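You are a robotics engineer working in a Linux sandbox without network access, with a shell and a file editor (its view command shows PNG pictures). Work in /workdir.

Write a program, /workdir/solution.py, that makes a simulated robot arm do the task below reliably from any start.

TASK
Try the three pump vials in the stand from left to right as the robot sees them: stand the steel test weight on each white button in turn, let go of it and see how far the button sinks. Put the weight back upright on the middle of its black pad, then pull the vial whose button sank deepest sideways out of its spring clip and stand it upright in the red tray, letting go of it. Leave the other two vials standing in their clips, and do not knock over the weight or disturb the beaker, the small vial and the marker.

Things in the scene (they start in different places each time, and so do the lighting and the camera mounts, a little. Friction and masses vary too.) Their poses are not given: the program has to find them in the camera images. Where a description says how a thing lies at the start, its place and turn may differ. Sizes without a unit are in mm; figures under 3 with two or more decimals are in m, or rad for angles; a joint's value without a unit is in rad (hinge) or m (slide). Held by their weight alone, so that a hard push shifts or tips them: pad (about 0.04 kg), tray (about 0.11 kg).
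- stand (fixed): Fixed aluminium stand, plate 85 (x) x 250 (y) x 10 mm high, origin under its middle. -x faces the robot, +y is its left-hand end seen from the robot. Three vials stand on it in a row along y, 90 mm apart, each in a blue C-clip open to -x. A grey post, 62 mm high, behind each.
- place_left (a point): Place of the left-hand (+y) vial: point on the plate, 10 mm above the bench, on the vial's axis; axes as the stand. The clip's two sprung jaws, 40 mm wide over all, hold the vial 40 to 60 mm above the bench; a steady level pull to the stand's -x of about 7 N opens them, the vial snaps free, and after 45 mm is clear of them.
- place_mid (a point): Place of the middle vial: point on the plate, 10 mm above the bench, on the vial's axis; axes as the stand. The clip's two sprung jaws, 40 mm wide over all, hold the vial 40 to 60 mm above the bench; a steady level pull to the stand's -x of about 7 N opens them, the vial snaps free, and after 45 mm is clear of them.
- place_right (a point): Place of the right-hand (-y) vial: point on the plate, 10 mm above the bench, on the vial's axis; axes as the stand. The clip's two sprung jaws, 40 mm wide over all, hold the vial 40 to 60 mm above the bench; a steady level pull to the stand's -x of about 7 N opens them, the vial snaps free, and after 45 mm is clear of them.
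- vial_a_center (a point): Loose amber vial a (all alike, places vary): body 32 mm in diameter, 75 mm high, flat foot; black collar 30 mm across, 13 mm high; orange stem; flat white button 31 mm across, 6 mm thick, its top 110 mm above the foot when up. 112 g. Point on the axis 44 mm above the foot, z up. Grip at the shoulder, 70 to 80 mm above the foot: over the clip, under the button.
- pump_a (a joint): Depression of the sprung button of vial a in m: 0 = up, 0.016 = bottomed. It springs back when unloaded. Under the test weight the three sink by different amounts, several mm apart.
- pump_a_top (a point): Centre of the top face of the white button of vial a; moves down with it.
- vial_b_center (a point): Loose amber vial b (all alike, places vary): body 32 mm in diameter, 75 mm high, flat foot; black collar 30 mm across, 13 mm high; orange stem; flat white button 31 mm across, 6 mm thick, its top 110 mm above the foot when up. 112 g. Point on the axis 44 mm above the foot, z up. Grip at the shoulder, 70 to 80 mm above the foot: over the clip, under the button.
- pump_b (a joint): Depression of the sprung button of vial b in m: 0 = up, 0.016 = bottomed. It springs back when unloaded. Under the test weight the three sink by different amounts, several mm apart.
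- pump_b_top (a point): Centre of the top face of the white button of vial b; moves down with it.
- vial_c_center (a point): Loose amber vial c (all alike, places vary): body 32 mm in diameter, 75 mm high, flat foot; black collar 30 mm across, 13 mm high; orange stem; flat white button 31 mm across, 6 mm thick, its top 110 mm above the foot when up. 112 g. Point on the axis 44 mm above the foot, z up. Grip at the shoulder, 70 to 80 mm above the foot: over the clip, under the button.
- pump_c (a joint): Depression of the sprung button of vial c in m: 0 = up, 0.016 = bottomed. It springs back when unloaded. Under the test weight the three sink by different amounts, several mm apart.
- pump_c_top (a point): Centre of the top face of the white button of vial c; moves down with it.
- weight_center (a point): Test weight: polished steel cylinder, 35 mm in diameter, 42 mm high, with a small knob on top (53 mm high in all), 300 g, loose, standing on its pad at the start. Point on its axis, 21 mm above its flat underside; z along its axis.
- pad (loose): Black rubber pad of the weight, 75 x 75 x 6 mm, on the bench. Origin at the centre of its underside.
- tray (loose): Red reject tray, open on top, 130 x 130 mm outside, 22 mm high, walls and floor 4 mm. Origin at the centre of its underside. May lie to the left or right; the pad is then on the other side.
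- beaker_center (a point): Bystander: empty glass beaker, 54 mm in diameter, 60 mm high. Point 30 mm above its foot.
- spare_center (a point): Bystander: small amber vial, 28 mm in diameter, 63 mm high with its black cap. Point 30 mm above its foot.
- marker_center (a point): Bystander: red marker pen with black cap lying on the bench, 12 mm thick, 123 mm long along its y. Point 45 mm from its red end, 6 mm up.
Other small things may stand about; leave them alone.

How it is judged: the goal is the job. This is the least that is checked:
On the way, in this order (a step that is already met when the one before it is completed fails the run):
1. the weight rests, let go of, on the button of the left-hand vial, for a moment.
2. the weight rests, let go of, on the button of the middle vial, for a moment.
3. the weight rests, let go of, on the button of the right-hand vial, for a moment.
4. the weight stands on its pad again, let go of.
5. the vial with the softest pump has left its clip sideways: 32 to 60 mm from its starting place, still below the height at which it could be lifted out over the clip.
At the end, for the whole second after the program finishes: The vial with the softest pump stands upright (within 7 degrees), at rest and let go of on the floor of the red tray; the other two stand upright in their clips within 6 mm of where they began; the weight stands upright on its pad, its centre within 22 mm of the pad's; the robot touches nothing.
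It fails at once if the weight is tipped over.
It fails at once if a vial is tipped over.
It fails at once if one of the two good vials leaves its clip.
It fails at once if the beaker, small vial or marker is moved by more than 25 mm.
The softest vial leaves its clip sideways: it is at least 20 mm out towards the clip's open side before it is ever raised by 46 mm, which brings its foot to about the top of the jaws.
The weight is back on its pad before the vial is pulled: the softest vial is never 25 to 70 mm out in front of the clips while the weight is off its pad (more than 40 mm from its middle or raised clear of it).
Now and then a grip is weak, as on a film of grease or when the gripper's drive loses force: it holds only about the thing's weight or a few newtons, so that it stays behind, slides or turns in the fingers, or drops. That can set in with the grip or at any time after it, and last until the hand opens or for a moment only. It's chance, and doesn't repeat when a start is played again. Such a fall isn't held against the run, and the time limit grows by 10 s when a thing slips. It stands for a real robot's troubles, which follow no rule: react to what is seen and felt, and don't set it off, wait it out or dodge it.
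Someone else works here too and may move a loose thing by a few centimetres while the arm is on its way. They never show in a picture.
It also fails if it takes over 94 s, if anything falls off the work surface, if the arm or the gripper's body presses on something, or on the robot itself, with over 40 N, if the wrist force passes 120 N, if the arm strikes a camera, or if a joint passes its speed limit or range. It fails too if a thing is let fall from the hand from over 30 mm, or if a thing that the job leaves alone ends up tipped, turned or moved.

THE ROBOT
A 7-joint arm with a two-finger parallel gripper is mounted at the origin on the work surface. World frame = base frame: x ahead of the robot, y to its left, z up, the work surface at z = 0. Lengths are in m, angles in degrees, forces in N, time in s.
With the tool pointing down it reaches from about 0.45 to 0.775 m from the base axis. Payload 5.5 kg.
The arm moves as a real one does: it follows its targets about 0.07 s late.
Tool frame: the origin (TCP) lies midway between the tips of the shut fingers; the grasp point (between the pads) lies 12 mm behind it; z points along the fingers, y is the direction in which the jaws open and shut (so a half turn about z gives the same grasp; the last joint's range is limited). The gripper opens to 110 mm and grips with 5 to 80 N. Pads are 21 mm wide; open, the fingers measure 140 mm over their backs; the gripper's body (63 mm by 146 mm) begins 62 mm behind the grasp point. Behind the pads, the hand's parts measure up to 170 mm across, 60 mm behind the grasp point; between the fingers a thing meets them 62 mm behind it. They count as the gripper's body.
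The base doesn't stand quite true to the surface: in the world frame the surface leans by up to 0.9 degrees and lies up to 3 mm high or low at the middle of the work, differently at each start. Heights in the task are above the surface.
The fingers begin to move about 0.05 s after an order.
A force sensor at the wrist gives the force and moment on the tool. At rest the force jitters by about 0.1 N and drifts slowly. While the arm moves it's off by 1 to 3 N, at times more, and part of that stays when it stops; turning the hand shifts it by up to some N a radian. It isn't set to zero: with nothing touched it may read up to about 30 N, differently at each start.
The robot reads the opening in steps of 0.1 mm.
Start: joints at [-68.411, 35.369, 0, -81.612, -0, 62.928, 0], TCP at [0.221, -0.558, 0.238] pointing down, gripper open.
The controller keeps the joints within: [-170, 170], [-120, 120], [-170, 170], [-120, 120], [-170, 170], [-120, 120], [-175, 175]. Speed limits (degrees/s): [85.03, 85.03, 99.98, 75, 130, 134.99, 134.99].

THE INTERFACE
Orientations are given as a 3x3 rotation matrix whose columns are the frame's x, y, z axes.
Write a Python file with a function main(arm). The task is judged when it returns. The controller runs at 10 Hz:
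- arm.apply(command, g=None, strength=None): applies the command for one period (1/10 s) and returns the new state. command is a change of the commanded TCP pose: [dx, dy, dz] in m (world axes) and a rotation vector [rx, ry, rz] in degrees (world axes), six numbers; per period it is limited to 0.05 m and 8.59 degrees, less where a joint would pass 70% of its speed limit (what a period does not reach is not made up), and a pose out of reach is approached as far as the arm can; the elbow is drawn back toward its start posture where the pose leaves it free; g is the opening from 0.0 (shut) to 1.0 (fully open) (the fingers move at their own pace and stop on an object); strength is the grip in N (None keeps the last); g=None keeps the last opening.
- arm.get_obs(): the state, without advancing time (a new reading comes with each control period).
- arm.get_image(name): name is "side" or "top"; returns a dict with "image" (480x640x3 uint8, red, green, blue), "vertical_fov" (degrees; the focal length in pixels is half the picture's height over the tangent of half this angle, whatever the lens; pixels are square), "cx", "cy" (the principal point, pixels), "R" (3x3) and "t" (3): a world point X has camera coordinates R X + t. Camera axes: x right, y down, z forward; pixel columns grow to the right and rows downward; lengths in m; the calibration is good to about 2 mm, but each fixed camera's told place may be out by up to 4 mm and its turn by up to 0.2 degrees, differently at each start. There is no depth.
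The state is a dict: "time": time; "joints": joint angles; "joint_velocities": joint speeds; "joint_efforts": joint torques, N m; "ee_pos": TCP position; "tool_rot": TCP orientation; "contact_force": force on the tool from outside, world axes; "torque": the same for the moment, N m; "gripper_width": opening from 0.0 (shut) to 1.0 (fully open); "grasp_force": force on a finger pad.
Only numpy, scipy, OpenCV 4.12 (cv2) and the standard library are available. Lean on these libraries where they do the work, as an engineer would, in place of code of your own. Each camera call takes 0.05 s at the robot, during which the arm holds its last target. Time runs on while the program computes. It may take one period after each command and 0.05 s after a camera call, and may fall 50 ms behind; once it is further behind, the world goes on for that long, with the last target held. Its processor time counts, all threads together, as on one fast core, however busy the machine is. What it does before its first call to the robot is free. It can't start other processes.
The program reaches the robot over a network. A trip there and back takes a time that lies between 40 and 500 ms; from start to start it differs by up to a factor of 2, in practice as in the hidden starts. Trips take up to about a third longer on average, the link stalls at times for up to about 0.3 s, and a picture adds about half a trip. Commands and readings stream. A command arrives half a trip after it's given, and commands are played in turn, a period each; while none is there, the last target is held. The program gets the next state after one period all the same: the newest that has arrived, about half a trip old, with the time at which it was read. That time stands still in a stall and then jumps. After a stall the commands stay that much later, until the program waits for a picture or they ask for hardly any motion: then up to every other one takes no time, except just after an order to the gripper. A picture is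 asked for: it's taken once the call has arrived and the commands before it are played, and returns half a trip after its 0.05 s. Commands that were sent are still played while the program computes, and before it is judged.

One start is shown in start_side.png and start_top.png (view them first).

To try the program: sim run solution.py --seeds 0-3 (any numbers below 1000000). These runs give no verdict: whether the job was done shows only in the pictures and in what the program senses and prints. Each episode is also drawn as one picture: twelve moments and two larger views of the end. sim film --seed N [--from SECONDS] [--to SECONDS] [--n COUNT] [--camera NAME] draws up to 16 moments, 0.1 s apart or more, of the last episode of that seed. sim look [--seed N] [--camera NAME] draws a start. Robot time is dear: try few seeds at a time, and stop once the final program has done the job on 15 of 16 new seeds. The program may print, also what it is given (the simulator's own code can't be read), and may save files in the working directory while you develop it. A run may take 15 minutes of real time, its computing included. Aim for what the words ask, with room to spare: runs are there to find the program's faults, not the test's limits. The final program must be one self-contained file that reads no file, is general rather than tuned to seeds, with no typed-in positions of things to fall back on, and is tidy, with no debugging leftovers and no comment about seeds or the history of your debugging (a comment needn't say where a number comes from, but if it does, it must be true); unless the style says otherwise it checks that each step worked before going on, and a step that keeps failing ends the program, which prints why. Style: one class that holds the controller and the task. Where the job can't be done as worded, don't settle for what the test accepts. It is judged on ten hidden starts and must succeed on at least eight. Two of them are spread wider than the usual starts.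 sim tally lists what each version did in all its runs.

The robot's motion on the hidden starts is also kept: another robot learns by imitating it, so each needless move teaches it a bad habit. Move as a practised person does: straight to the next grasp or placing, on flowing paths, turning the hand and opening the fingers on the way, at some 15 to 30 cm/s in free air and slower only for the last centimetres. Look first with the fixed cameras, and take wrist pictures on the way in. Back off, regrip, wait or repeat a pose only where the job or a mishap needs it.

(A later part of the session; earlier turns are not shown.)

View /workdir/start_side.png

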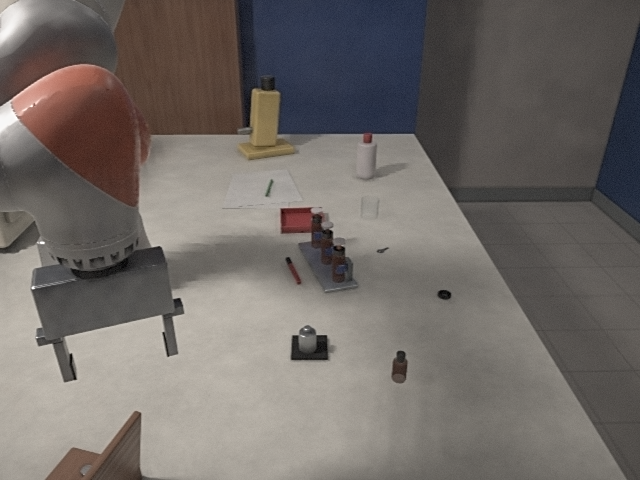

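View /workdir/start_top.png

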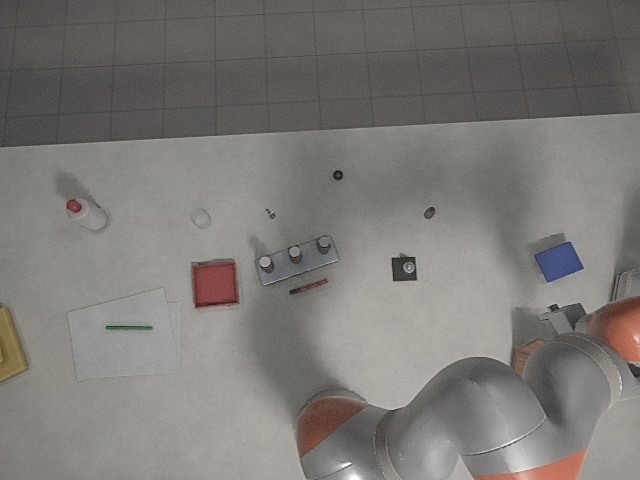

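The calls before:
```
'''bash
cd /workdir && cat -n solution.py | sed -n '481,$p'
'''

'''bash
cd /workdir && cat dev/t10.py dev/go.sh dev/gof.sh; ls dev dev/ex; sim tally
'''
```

```text
   481	        least = 0.02 + 0.08 * np.linalg.norm((end - start)[:2])
   482	        extra = np.arange(0, 0.25, 0.02)
   483	        rises = least + extra if start[2] > self.tip[2] + 0.005 else np.append(0, least + extra)
   484	        # (radius, height of the underside above the fingertips) of the load, fingers and body
   485	        outline = [(0.020, -hang - (0.02 if hang else 0)), (0.046, 0.0), (0.080, 0.070)]
   486	        for rise, fall in sorted(itertools.product(rises, least + extra), key=lambda h: np.hypot(*h)):
   487	            arc = swing(start, end, rise, fall)
   488	            if all(np.all((np.linalg.norm((arc - foot)[:, :2], axis=1) > radius + 0.028)
   489	                          | (arc[:, 2] + under > foot[2] + VIAL_TOP + 0.008)
   490	                          | (np.linalg.norm(arc - start, axis=1) < 0.03) & (arc[:, 2] >= start[2])
   491	                          | (np.linalg.norm((arc - end)[:, :2], axis=1) < 0.004))
   492	                   for foot in [*self.vials, *also] for radius, under in outline):
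   493	                return np.vstack([lead, arc, curve(end, goal)])
   494	        raise RuntimeError("there is no clear path past the vials")
   495	
   496	    def descent(self, goal, centred_by):
   497	        """Down to the goal, being right above it by the given height."""
   498	        above = at_height(goal, min(centred_by, self.tip[2] - 0.002))
   499	        return np.vstack([curve(self.tip, at_height(goal, self.tip[2]), above), curve(above, goal)])
   500	
   501	    def grip(self, width, strength):
   502	        """Shut the fingers; True once they press on something of the expected width."""
   503	        self.empty_force = self.force()
   504	        self.opening, self.strength, self.slipping = 0.0, strength, False
   505	        self.wait_for(lambda: self.width() < width + 0.002, 15)
   506	        firm = (self.state["grasp_force"] > 0.8 * strength
   507	                or self.wait_for(lambda: self.state["grasp_force"] > 0.8 * strength, 3))
   508	        return firm and abs(self.width() - width) < 0.003
   509	
   510	    def mind_grip(self, strength, width):
   511	        """Note a grip that gives, and grip harder if its force is failing."""
   512	        weak = self.state["grasp_force"] < 0.6 * strength
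   513	        if weak:
   514	            self.strength = TIGHT_GRIP
   515	        self.slipping |= weak or self.width() < width - 0.0006
   516	
   517	    def release(self):
   518	        self.opening = OPENING
   519	        if not self.wait_for(lambda: self.width() > OPENING - 0.012, 20):
   520	            raise RuntimeError("the fingers do not open")
   521	
   522	    def pressing(self):
   523	        return self.force()[2] - self.empty_force[2] > 3.0
   524	
   525	    def let_go_gently(self):
   526	        """Open the fingers, first easing off if the held thing is pressed down."""
   527	        self.settle()
   528	        if self.pressing():
   529	            self.follow(curve(self.tip, self.tip + 0.03 * UP), limits=CREEP, stop=lambda: not self.pressing())
   530	        self.release()
   531	
   532	    def stand_on(self, foot, hang):
   533	        """Lower the held thing onto something hard and let go; True if the wrist felt it land.
   534	
   535	        The last stretch is slow and the grip soft, so that the thing gives in the fingers.
   536	        """
   537	        landing, hanging = foot[2] + hang, self.force()[2]
   538	        path = self.descent(foot + (hang - 0.007) * UP, landing + 0.03)
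   539	        limits = np.where(path[:, 2] < landing + 0.003, CREEP, 2 * CREEP if self.slipping else 2 * GENTLE)
   540	
   541	        def landed():
   542	            if self.tip[2] < landing + 0.005:
   543	                self.strength = SOFT_GRIP
   544	            return self.force()[2] - hanging > TOUCH
   545	
   546	        felt = not self.follow(path, limits=limits, stop=landed) or self.wait_for(landed, 3)
   547	        self.release()
   548	        return felt
   549	
   550	    # ------------------------------------------------------------ perception
   551	
   552	    def look(self, camera):
   553	        view = make_view(self.arm.get_image(camera))
   554	        self.state = self.arm.get_obs()
   555	        self.first.setdefault(camera, view)
   556	        return corrected(view, self.camera_error[camera])
   557	
   558	    def on_bench(self, place, height=0.0):
   559	        return at_height(place, self.bench @ [1, place[0] - 0.6, place[1]] + height)
   560	
   561	    def adopt(self, guess):
   562	        """Take over camera errors, bench plane and places; return the feet of things by name."""
   563	        top, side, self.bench, stand, weight, pad, tray = np.split(guess, [6, 12, 15, 18, 20, 22])
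   564	        self.camera_error = {"top": top, "side": side}
   565	        self.stand_middle, self.stand_yaw = self.on_bench(stand), stand[2]
   566	        self.vials = [self.on_bench(foot, PLATE_TOP) for foot in row_feet(*stand)]
   567	        self.weight, self.pad, self.tray = self.on_bench(weight, PAD_TOP), self.on_bench(pad), self.on_bench(tray)
   568	        return dict(zip(PLACES, self.vials), weight=self.weight, pad=self.pad, tray=self.tray,
   569	                    hand=self.hand_seen_at)
   570	
   571	    def adjust(self):
   572	        """Fit camera errors, bench plane and places to all sightings; return the first side view."""
   573	        camera_spread = [np.radians(0.11)] * 3 + [0.0025] * 3
   574	        spread = np.array(2 * camera_spread + [0.0018, 0.007, 0.007] + 9 * [10.0])
   575	
   576	        def views():
   577	            return {name: corrected(view, self.camera_error[name]) for name, view in self.first.items()}
   578	
   579	        def misfit(guess):
   580	            feet, cameras = self.adopt(guess), views()
   581	            return np.concatenate([(project(cameras[camera], feet[thing] + height * UP) - pixel) / accuracy
   582	                                   for camera, thing, height, pixel, accuracy in self.sightings]
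   583	                                  + [guess / spread])
   584	
   585	        self.guess = least_squares(misfit, self.guess, x_scale="jac", ftol=1e-3).x
   586	        self.adopt(self.guess)
   587	        return views()["side"]
   588	
   589	    def note(self, camera, view, thing, foot, height, shift=0.0, accuracy=0.25):
   590	        self.sightings.append((camera, thing, height, project(view, foot + height * UP) + shift, accuracy))
   591	
   592	    def vials_before(self, view, place):
   593	        """The vials that may hide something at this place from the camera."""
   594	        return [cylinder(foot, 0.040, 0, VIAL_TOP) for foot in self.vials
   595	                if np.linalg.norm((foot - eye(view))[:2]) < np.linalg.norm((place - eye(view))[:2]) - 0.02]
   596	
   597	    def hand_parts(self):
   598	        return hand_model(self.tip, self.yaw, self.width())
   599	
   600	    def survey(self):
   601	        """Find everything in one picture from each camera."""
   602	        top, side = self.look("top"), self.look("side")
   603	        (self.pad, self.pad_yaw, pad_fit), (tray, _, tray_fit) = (find_square(top, kind, 0.0) for kind in SQUARES)
   604	        if min(pad_fit, tray_fit) < 0.35:
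   605	            raise RuntimeError("the pad or the tray is not to be seen")
   606	        weight, _ = self.weight_on_pad(top, self.pad, (8, 8))
   607	        self.refine_pad(top, [weight_hull(weight)])
   608	        weight, fit = self.weight_on_pad(top, weight, (1, 1))
   609	        if fit < 0.4:
   610	            raise RuntimeError("the weight is not on its pad")
   611	        self.clutter = clutter_map(top, self.pad, self.pad_yaw)
   612	        self.guess[15:] = np.concatenate([find_stand(top, side), weight[:2], self.pad[:2], tray[:2]])
   613	        self.adopt(self.guess)
   614	        self.note("top", top, "weight", self.weight, WEIGHT_BODY)
   615	        self.note("top", top, "pad", self.pad, PAD_TOP / 2)
   616	        self.note("top", top, "tray", self.tray, SQUARES["tray"][1] / 2)
   617	        stand = stand_model(self.vials, self.stand_yaw)
   618	        for place, foot in zip(PLACES, self.vials):
   619	            self.note("top", top, place, foot, VIAL_TOP, match(top, stand, vial_hull(foot), (4, 4))[0], 0.35)
   620	
   621	        side = self.adjust()
   622	        stand = stand_model(self.vials, self.stand_yaw)
   623	        heads = [cylinder(foot, VIAL_WIDTH, 0.06, VIAL_TOP) for foot in self.vials]
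   624	        shift, fit = max((match(side, stand, head, (8, 6)) for head in heads), key=lambda found: found[1])
   625	        if fit < 0.5:
   626	            raise RuntimeError("the side camera does not show the vials")
   627	        side.K = side.K + np.outer([*shift, 0], UP)
   628	        for place, foot, head in zip(PLACES, self.vials, heads):
   629	            self.note("side", side, place, foot, 0.095, match(side, stand, head, (2, 1))[0], 0.15)
   630	        hidden = self.vials_before(side, self.pad)
   631	        shift, _, fit = match_pad(side, self.pad, self.pad_yaw, (3, 4), hidden + [weight_hull(self.weight)])
   632	        reach = (2, 2)
   633	        if fit > 0.7:
   634	            side.K, reach = side.K + np.outer([*shift, 0], UP), (0, 0)
   635	            self.note("side", side, "pad", self.pad, PAD_TOP / 2, accuracy=0.5)
   636	        shift, fit = match(side, weight_model(self.weight), weight_hull(self.weight), reach, hidden,
   637	                           pad_backdrop(side, self.pad, self.pad_yaw))
   638	        if fit > 0.5:
   639	            self.note("side", side, "weight", self.weight, WEIGHT_BODY / 2, shift, 0.4)
   640	        self.adjust()
   641	
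   642	    def refine_pad(self, view, hidden):
   643	        shift, yaw, fit = match_pad(view, self.pad, self.pad_yaw, (2, 2), hidden, (-5, -2.5, 0, 2.5, 5))
   644	        if fit > 0.7:
   645	            self.pad, self.pad_yaw = shifted(view, self.pad, shift), yaw
   646	
   647	    def weight_on_pad(self, view, near, reach, hidden=()):
   648	        """Foot of the weight on the pad, and how well it fits there."""
   649	        foot, backdrop = self.on_bench(near, PAD_TOP), pad_backdrop(view, self.pad, self.pad_yaw)
   650	        for span, covered in ((reach, ()), ((1, 1), hidden)):
   651	            shift, fit = match(view, weight_model(foot), weight_hull(foot), span, covered, backdrop)
   652	            foot = shifted(view, foot + WEIGHT_BODY * UP, shift) - WEIGHT_BODY * UP
   653	        return foot, fit
   654	
   655	    def calibrate(self, side):
   656	        """Tie the estimates to the robot by where the side camera sees the open hand."""
   657	        hull = np.vstack([block(self.tip, self.yaw, 0.146, 0.063, 0.07, 0.095),
   658	                          block(self.tip, self.yaw, 0.100, 0.020, 0, 0.010)])
   659	        shift, fit = match(side, self.hand_parts(), hull, (5, 4), self.vials_before(side, self.tip),
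   660	                           self.first["side"].image)
   661	        if fit > 0.3:
   662	            self.hand_seen_at = self.tip
   663	            self.note("side", side, "hand", self.tip, 0.04, shift)
   664	            placed = self.adjust()
   665	            side.R, side.t = placed.R, placed.t
   666	
   667	    def check_pad(self, side, weight):
   668	        """Follow the pad if it has been moved."""
   669	        hidden = [weight_hull(weight), *self.vials_before(side, self.pad), *self.hand_parts()]
   670	        was = self.pad
   671	        now, yaw, _ = find_square(side, "pad", was[2], was, hidden)
   672	        if now is not was:
   673	            self.pad, self.pad_yaw = self.on_bench(now), yaw
   674	            self.refine_pad(side, hidden + [weight_hull(weight + self.pad - was)])
   675	            print(f"The pad has been moved by {1000 * np.linalg.norm(self.pad - was):.0f} mm.")
   676	
   677	    def check_tray(self, side, vial):
   678	        """Follow the tray if it has been moved."""
   679	        hidden = [vial_hull(vial), *self.vials_before(side, self.tray), *self.hand_parts()]
   680	        now = find_square(side, "tray", self.tray[2], self.tray, hidden)[0]
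   681	        if now is not self.tray:
   682	            print(f"The tray has been moved by {1000 * np.linalg.norm(now - self.tray):.0f} mm.")
   683	            self.tray = self.on_bench(now)
   684	
   685	    def weight_on_button(self, side, foot):
   686	        """Foot of the weight if it is seen on a button near the given place."""
   687	        for reach in ((4, 6), (1, 1)):
   688	            shift, fit = match(side, [cylinder(foot, 0.031, -0.005, 0)] + weight_model(foot),
   689	                               cylinder(foot, WEIGHT_WIDTH, -0.005, WEIGHT_TOP), reach,
   690	                               self.hand_parts(), self.first["side"].image)
   691	            foot = shifted(side, foot + 0.025 * UP, shift, axis=1) - 0.025 * UP
   692	        return foot if fit > 0.4 else None
   693	
   694	    def support(self, place):
   695	        """The point below this place on which a thing would stand."""
   696	        for foot, yaw, size, height in ((self.pad, self.pad_yaw, (0.075, 0.075), PAD_TOP),
   697	                                        (self.stand_middle, self.stand_yaw, (0.085, 0.250), PLATE_TOP),
   698	                                        (self.tray, 0.0, (0.120, 0.120), TRAY_FLOOR)):
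   699	            axes = np.array([heading(yaw), heading(yaw + np.pi / 2)])[:, :2]
   700	            if np.all(2 * np.abs(axes @ (place[:2] - foot[:2])) < size):
   701	                return self.on_bench(place, height)
   702	        return self.on_bench(place)
   703	
   704	    def stand_back(self):
   705	        """Move the open hand out of the way and return both cameras' views."""
   706	        tip, yaw = self.home
   707	        self.reach(self.route(tip, self.tip[2] + 0.05, tip[2]), yaw)
   708	        top, side = self.look("top"), self.look("side")
   709	        pad, self.pad_yaw, _ = find_square(top, "pad", self.pad[2], self.pad)
   710	        self.pad = self.on_bench(pad)
   711	        self.tray = self.on_bench(find_square(top, "tray", self.tray[2], self.tray)[0])
   712	        return top, side
   713	
   714	    def search(self, top, side, model, hull, likely):
   715	        """Foot of a thing that stands upright at one of the likely places or any changed one."""
   716	        found = []
   717	        for place in likely + changed_spots(top, self.first["top"]):
   718	            foot = self.support(place)
   719	            shift, above = match(top, model(foot), hull(foot), (7, 7))
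   720	            foot = self.support(shifted(top, hull(foot).mean(0), shift))
   721	            beside = match(side, model(foot), hull(foot), (1, 1), self.vials_before(side, foot))[1]
   722	            if above > 0.6 and not 0 < beside < 0.55 and min(self.distances_to_vials(foot)) > 0.025:
   723	                found.append((above + (beside or 0.55), *foot))
   724	        return np.array(max(found)[1:]) if found else None
   725	
   726	    def distances_to_vials(self, place):
   727	        return np.linalg.norm((self.vials - place)[:, :2], axis=1)
   728	
   729	    def free_yaw(self, foot):
   730	        """The yaw for a low grasp: clear of other things, and open to the side camera."""
   731	        fingers = np.array([[s * a, b] for s in (-1, 1) for a in np.arange(0.030, 0.056, 0.004)
   732	                            for b in np.arange(-0.016, 0.017, 0.004)])
   733	
   734	        def cost(yaw):
   735	            axes = np.array([heading(yaw), heading(yaw + np.pi / 2)])
   736	            u, v = plan_cell(foot + fingers @ axes).T
   737	            beyond_body = np.maximum(np.abs((self.vials - foot) @ axes.T) - [0.073, 0.032], 0)
   738	            gap = np.linalg.norm(beyond_body, axis=1).min() - VIAL_WIDTH / 2
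   739	            return 8 * self.clutter[v, u].mean() + 300 * max(0.018 - gap, 0) + abs(yaw)
   740	
   741	        return min((wrist_allows(yaw, foot) for yaw in np.radians(np.arange(-90, 91, 5))), key=cost)
   742	
   743	    # ------------------------------------------------------------ task
   744	
   745	    def approach_weight(self):
   746	        """Go over the weight on its pad, look again, and come down around it."""
   747	        over = self.weight + (WEIGHT_TOP + 0.025) * UP
   748	        if not self.reach(self.route(over, self.tip[2], over[2] + 0.001), self.free_yaw(over)):
   749	            raise RuntimeError("the way to the weight is blocked")
   750	        self.step()
   751	        side = self.look("side")
   752	        self.calibrate(side)
   753	        was = self.pad
   754	        self.check_pad(side, self.weight)
   755	        hidden = self.vials_before(side, self.pad)
   756	        self.weight = self.on_bench(self.weight + self.pad - was, PAD_TOP)
   757	        expected_fit = self.weight_on_pad(side, self.weight, (0, 0), hidden)[1]
   758	        seen, fit = self.weight_on_pad(side, self.pad, (16, 8), hidden)
   759	        if fit > max(expected_fit + 0.08, 0.25):
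   760	            print(f"The weight is {1000 * np.linalg.norm(seen - self.weight):.0f} mm from where it was expected.")
   761	            self.weight = self.on_bench(seen, PAD_TOP)
   762	        path = self.descent(self.weight + WEIGHT_HANG * UP, self.weight[2] + WEIGHT_TOP + 0.005)
   763	        if not self.reach(path, self.free_yaw(self.weight)):
   764	            self.regain_weight()
   765	
   766	    def carry_weight(self, goal, enter, yaw):
   767	        """Grip the weight and take it to the goal; False if the grip fails."""
   768	        if not self.grip(WEIGHT_WIDTH, WEIGHT_GRIP):
   769	            return False
   770	        leave = max(self.tip[2] + 0.034, self.on_bench(self.tip, LOW_THINGS)[2])
   771	        gripped = self.width()
   772	
   773	        def failing():
   774	            self.mind_grip(WEIGHT_GRIP, gripped)
   775	            over_its_place = np.linalg.norm((self.tip - self.weight)[:2]) < 0.01
   776	            return self.slipping and over_its_place or self.width() < WEIGHT_WIDTH - 0.004
   777	
   778	        return self.follow(self.route(goal, leave, enter, WEIGHT_HANG), yaw, stop=failing)
   779	
   780	    def regain_weight(self):
   781	        """After a mishap: put the weight back if it is held, find it, and go around it again."""
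   782	        print("The weight is not held as it should be; taking hold again.")
   783	        self.settle()
   784	        if self.opening == 0 and self.width() > 0.008:
   785	            hang = WEIGHT_HANG if self.width() > WEIGHT_WIDTH - 0.004 else WEIGHT_BODY + 0.002
   786	            back = self.weight + hang * UP
   787	            if np.linalg.norm((self.tip - back)[:2]) < 0.02:
   788	                path = self.descent(back, back[2] + 0.025)
   789	            else:
   790	                path = self.route(back, self.tip[2] + hang, back[2] + 0.05, hang)
   791	            self.follow(path, limits=np.where(path[:, 2] < back[2] + 0.04, GENTLE, CRUISE), stop=self.pressing)
   792	            self.let_go_gently()
   793	        self.release()
   794	        self.step()
   795	        foot = self.weight_near(self.look("side"), self.weight)
   796	        if foot is None:
   797	            top, side = self.stand_back()
   798	            on_buttons = (self.weight_near(side, vial + (VIAL_TOP - 0.008) * UP) for vial in self.vials)
   799	            foot = next((foot for foot in on_buttons if foot is not None), None)
   800	            if foot is None:
   801	                foot = self.search(top, side, weight_model, weight_hull, [self.pad])
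   802	            if foot is None:
   803	                raise RuntimeError("the weight has fallen and is not to be seen standing anywhere")
   804	        self.weight = foot
   805	        self.go_around(foot, WEIGHT_HANG, WEIGHT_TOP, self.free_yaw(foot) if foot[2] < LOW_THINGS else None)
   806	
   807	    def weight_near(self, side, foot):
   808	        """Foot of the weight if it still stands about there, on a button or on the pad."""
   809	        if foot[2] > LOW_THINGS:
   810	            return self.weight_on_button(side, foot)
   811	        seen, fit = self.weight_on_pad(side, foot, (3, 2), self.vials_before(side, foot) + self.hand_parts())
   812	        if fit < 0.3:
   813	            return None
   814	        return foot if np.linalg.norm(seen - foot) < 0.006 else seen
   815	
   816	    def go_around(self, foot, hang, height, yaw):
   817	        """Bring the open fingers to the grasp on a standing thing."""
   818	        grasp = foot + hang * UP
   819	        if np.linalg.norm((self.tip - grasp)[:2]) < 0.008:
   820	            return self.reach(curve(self.tip, grasp))
   821	        leave = self.on_bench(self.tip, LOW_THINGS)[2]
   822	        enter = max(foot[2] + height + 0.012, leave)
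   823	        return self.reach(self.route(grasp, leave, enter, also=[foot + (height - VIAL_TOP) * UP]), yaw)
   824	
   825	    def test(self, index):
   826	        """Stand the weight on a button, let go, and return how far the button sinks."""
   827	        button = self.vials[index] + VIAL_TOP * UP
   828	        goal = button + (WEIGHT_HANG - 0.002) * UP
   829	        for _ in range(TRIES):
   830	            if self.carry_weight(goal, goal[2] + 0.032, np.clip(self.yaw, *np.radians([-30, 20]))):
   831	                self.let_go_gently()
   832	                self.weight = button - 0.008 * UP
   833	                foot = self.watch_sinking()
   834	                if foot is not None:
   835	                    self.weight = foot
   836	                    self.go_around(foot if abs(foot[0] - button[0]) > 0.003 else at_height(button, foot[2]),
   837	                                   WEIGHT_HANG, WEIGHT_TOP, None)
   838	                    return button[2] - foot[2]
   839	            self.regain_weight()
   840	        raise RuntimeError(f"the weight cannot be stood on the {PLACES[index]} button")
   841	
   842	    def watch_sinking(self):
   843	        """Foot of the weight once two pictures show it at rest on its button, else None."""
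   844	        self.step()
   845	        last = None
   846	        for _ in range(TRIES + 1):
   847	            self.step()
   848	            foot = self.weight_on_button(self.look("side"), self.weight)
   849	            if foot is not None and last is not None and abs(foot[2] - last[2]) < 0.0007:
   850	                return (foot + last) / 2
   851	            last = foot
   852	        return None
   853	
   854	    def return_weight(self):
   855	        for _ in range(TRIES):
   856	            over = self.pad + (LOW_THINGS + 0.005) * UP
   857	            if self.carry_weight(over, over[2] + 0.001, self.free_yaw(over)):
   858	                self.check_pad(self.look("side"), self.tip - WEIGHT_HANG * UP)
   859	                self.weight = self.pad + PAD_TOP * UP
   860	                if self.width() > WEIGHT_WIDTH - 0.004:
   861	                    felt = self.stand_on(self.weight, WEIGHT_HANG)
   862	                    if felt or self.weight_near(self.look("side"), self.weight) is not None:
   863	                        return
   864	            self.regain_weight()
   865	        raise RuntimeError("the weight cannot be put back on its pad")
   866	
   867	    def carry_vial(self, clip, over):
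   868	        """Grip the vial, draw it level out of its clip and take it over the tray; False if the grip fails."""
   869	        if not self.grip(VIAL_WIDTH, VIAL_GRIP):
   870	            return False
   871	        out, start, gripped = -heading(self.stand_yaw), self.tip, self.width()
   872	        if np.linalg.norm((start - clip)[:2]) < 0.045:
   873	            clear = start + (0.048 - (start - clip) @ out) * out + 0.002 * UP
   874	            beyond = clear + 0.017 * out
   875	            lead = np.vstack([curve(start, clear), curve(clear, beyond, beyond + 0.05 * UP)])
   876	        else:
   877	            lead = curve(start, at_height(start, over[2]))
   878	        path = self.route(over, None, over[2] + 0.001, VIAL_HANG, lead)
   879	        limits = np.where(np.linalg.norm(path - start, axis=1) < 0.025, GENTLE, CRUISE)
   880	
   881	        def failing():
   882	            self.mind_grip(VIAL_GRIP, gripped)
   883	            pried_open = self.width() > VIAL_WIDTH + 0.003 and self.tip[2] < start[2] + 0.005
   884	            return pried_open or self.width() < 0.006
   885	
   886	        return self.follow(path, wrist_allows(self.yaw, over), limits, stop=failing)
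   887	
   888	    def regain_vial(self, foot):
   889	        """After a mishap: let go of the vial where it stood, and find it again."""
   890	        print("The vial is not held as it should be; taking hold again.")
   891	        grasp = foot + VIAL_HANG * UP
   892	        unmoved = np.linalg.norm(self.tip - grasp) < 0.002 and abs(self.width() - VIAL_WIDTH) < 0.003
   893	        if self.width() > VIAL_WIDTH + 0.003 and np.linalg.norm(self.tip - grasp) < 0.05:
   894	            self.follow(curve(self.tip, grasp), limits=GENTLE)
   895	        self.release()
   896	        if not unmoved:
   897	            foot = self.search(*self.stand_back(), vial_model, vial_hull, [foot])
   898	            if foot is None:
   899	                raise RuntimeError("the vial has fallen and is not to be seen standing anywhere")
   900	        return foot
   901	
   902	    def vial_in_tray(self, foot):
   903	        """Whether the side camera shows the vial standing there, as far as it can tell."""
   904	        side = self.look("side")
   905	        fit = match(side, vial_model(foot), cylinder(foot, VIAL_WIDTH, 0.035, VIAL_TOP), (4, 3),
   906	                    self.vials_before(side, foot), self.first["side"].image)[1]
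   907	        return fit == 0 or fit > 0.4
   908	
   909	    def reject(self, index):
   910	        """Pull a vial out of its clip and stand it in the tray."""
   911	        clip = foot = self.vials.pop(index)
   912	        for _ in range(TRIES):
   913	            over = self.tray + (VIAL_HANG + 0.07) * UP
   914	            if (self.go_around(foot, VIAL_HANG, VIAL_TOP, wrist_allows(self.stand_yaw, foot))
   915	                    and self.carry_vial(clip, over)):
   916	                self.check_tray(self.look("side"), self.tip - VIAL_HANG * UP)
   917	                foot = self.tray + TRAY_FLOOR * UP
   918	                self.stand_on(foot, VIAL_HANG)
   919	                self.reach(curve(self.tip, foot + (VIAL_TOP + 0.025) * UP))
   920	                if self.vial_in_tray(foot):
   921	                    return
   922	            foot = self.regain_vial(foot)
   923	            if np.linalg.norm((foot - self.tray)[:2]) < 0.04:
   924	                return
   925	        raise RuntimeError("the vial cannot be put in the tray")
   926	
   927	    def run(self):
   928	        self.survey()
   929	        self.approach_weight()
   930	        sinks = [self.test(index) for index in range(3)]
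   931	        softest = int(np.argmax(sinks))
   932	        print("The buttons sank " + ", ".join(f"{1000 * s:.1f}" for s in sinks)
   933	              + f" mm from left to right: the {PLACES[softest]} pump is the softest.")
   934	        self.return_weight()
   935	        self.reject(softest)
   936	        print("Done: the weight is on its pad and the softest vial stands in the tray.")
   937	
   938	
   939	def main(arm):
   940	    cv2.setNumThreads(1)
   941	    try:
   942	        PumpTest(arm).run()
   943	    except RuntimeError as reason:
   944	        print(f"Stopped: {reason}.")
```

```text
import sys,pickle,glob,time; sys.path.insert(0,'.')
import solution as S
from solution import *
class A:
    def __init__(s,d): s.d=d
    def get_obs(s): return s.d['obs']
    def get_image(s,n): return s.d[n][0]
om=S.match; Q=[]
def m(*a,**k):
    r=om(*a,**k); Q.append(round(float(r[1]),2)); return r
S.match=m
res=[];R=[];W=[]
for f in sorted(glob.glob('dev/caps/s*.pkl')):
    p=PumpTest(A(pickle.load(open(f,'rb')))); p.survey(); top,side=(corrected(p.first[n],p.camera_error[n]) for n in('top','side'))
    im=cv2.GaussianBlur(top.image,(0,0),.8); red=plan_view(top,((im[...,0]-im[...,1:].max(2))/(im.mean(2)+10)),.015)>.22
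    pts=PLAN_ORIGIN+np.argwhere(red)[:,::-1]*PLAN_CELL; out=-heading(p.stand_yaw)[:2]; lat=np.array([-out[1],out[0]])
    def first(P,v,r):
        d=P-v[:2]; a=d@out; b=abs(d@lat); k=(b<r)&(a>.042); return (a[k]-np.sqrt(r*r-b[k]**2)).min()*1e3 if k.any() else 999
    intray=np.linalg.norm(pts-p.tray[:2],axis=1)<.097
    res.append((f[-6:-4],min(first(pts[intray],v,.018) for v in p.vials),min(first(pts[~intray],v,.018) for v in p.vials),min(first(p.pad[None,:2],v,.04) for v in p.vials)))
    Q.clear(); w=p.search(top,side,weight_model,weight_hull,[p.pad]); W.append((Q[0],Q[1],-1 if w is None else np.linalg.norm(w-p.weight)*1e3))
    V=list(p.vials)
    for i in range(3):
        p.vials=V[:i]+V[i+1:]; Q.clear(); v=p.search(top,side,vial_model,vial_hull,[V[i]]); R.append((Q[0],Q[1],-1 if v is None else np.linalg.norm(v-V[i])*1e3))
for k,n in((1,'tray'),(2,'marker'),(3,'weight')): print(n,'free pull mm',[(r[0],round(r[k])) for r in sorted(res,key=lambda r:r[k])[:6]])
for n,X in(('weight',W),('vial',R)):
    X=np.array(X); print(n,'missed',(X[:,2]<0).sum(),'of',len(X),'err',np.sort(X[:,2])[-6:].round(1),'top',np.sort(X[:,0])[:12],'side',np.sort(X[X[:,1]>0,1])[:20])
cd /workdir; cat solution.py dev/wrap.py > dev/run.py; sim run dev/run.py --seeds $1 | tee dev/last.log
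python3 - <<'P'
import re,os
t=open('/workdir/dev/last.log').read()
for s,n in re.findall(r'seed (\d+): .*?REC (\d+)',t,re.S): os.rename(f'/workdir/dev/ex/{n}.pkl',f'/workdir/dev/ex/r{s}.pkl')
P
cd /workdir; (cat solution.py; echo "FAULTS=$2"; cat dev/fault.py dev/wrap.py) > dev/runf.py; sim run dev/runf.py --seeds $1 | tee dev/last.log
python3 - <<'P'
import re,os
t=open('/workdir/dev/last.log').read()
for s,n in re.findall(r'seed (\d+): .*?REC (\d+)',t,re.S): os.rename(f'/workdir/dev/ex/{n}.pkl',f'/workdir/dev/ex/rf{s}.pkl')
P
dev:
cap.log
cap.py
caps
e1.py
ex
fault.py
go.sh
gof.sh
last.log
log.py
rep.py
run.py
runf.py
scan.py
t1.py
t10.py
t2.py
t3.py
t4.py
t5.py
t6.py
t7.py
t8.py
t9.py
v.png
v.py
v2.png
v6.png
vis.py
wrap.py

dev/ex:
e1_596.pkl
r0.pkl
r1.pkl
r13.pkl
r2.pkl
r24.pkl
r3.pkl
r35.pkl
r4.pkl
r41.pkl
r44.pkl
r48.pkl
r5.pkl
r6.pkl
r7.pkl
r8.pkl
r9.pkl
rf10.pkl
rf11.pkl
rf12.pkl
rf14.pkl
rf15.pkl
rf16.pkl
version 1, dev/cap.py: 2 runs, on seeds 0-1; peak wrist force 0 N, highest fall 0 mm, largest shift of a thing to be left alone 0 mm
version 2, dev/cap.py: 58 runs, on seeds 2-59; peak wrist force 0 N, highest fall 0 mm, largest shift of a thing to be left alone 0 mm
version 3, dev/e1.py: 1 runs, on seeds 7; peak wrist force 21 N, highest fall 0 mm, largest shift of a thing to be left alone 0 mm
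version 4, dev/run.py: 4 runs, on seeds 0-3; peak wrist force 32 N, highest fall 2 mm, largest shift of a thing to be left alone 0 mm
version 5, dev/run.py: 6 runs, on seeds 4-9; peak wrist force 13 N, highest fall 2 mm, largest shift of a thing to be left alone 0 mm
version 6, dev/runf.py: 1 runs, on seeds 10; peak wrist force 11 N, highest fall 2 mm, largest shift of a thing to be left alone 0 mm
version 7, dev/runf.py: 1 runs, on seeds 11; peak wrist force 13 N, highest fall 1 mm, largest shift of a thing to be left alone 0 mm
version 8, dev/runf.py: 1 runs, on seeds 12; peak wrist force 65 N, highest fall 17 mm, largest shift of a thing to be left alone 0 mm
version 9, dev/run.py: 6 runs, on seeds 13,24,35,41,44,48; peak wrist force 13 N, highest fall 2 mm, largest shift of a thing to be left alone 0 mm
version 10, dev/runf.py: 1 runs, on seeds 14; peak wrist force 5 N, highest fall 47 mm, largest shift of a thing to be left alone 0 mm
version 11, dev/runf.py: 1 runs, on seeds 15; peak wrist force 13 N, highest fall 1 mm, largest shift of a thing to be left alone 0 mm
version 12, dev/runf.py: 1 runs, on seeds 16; peak wrist force 13 N, highest fall 1 mm, largest shift of a thing to be left alone 0 mm
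The program as it stands hasn't run.
```

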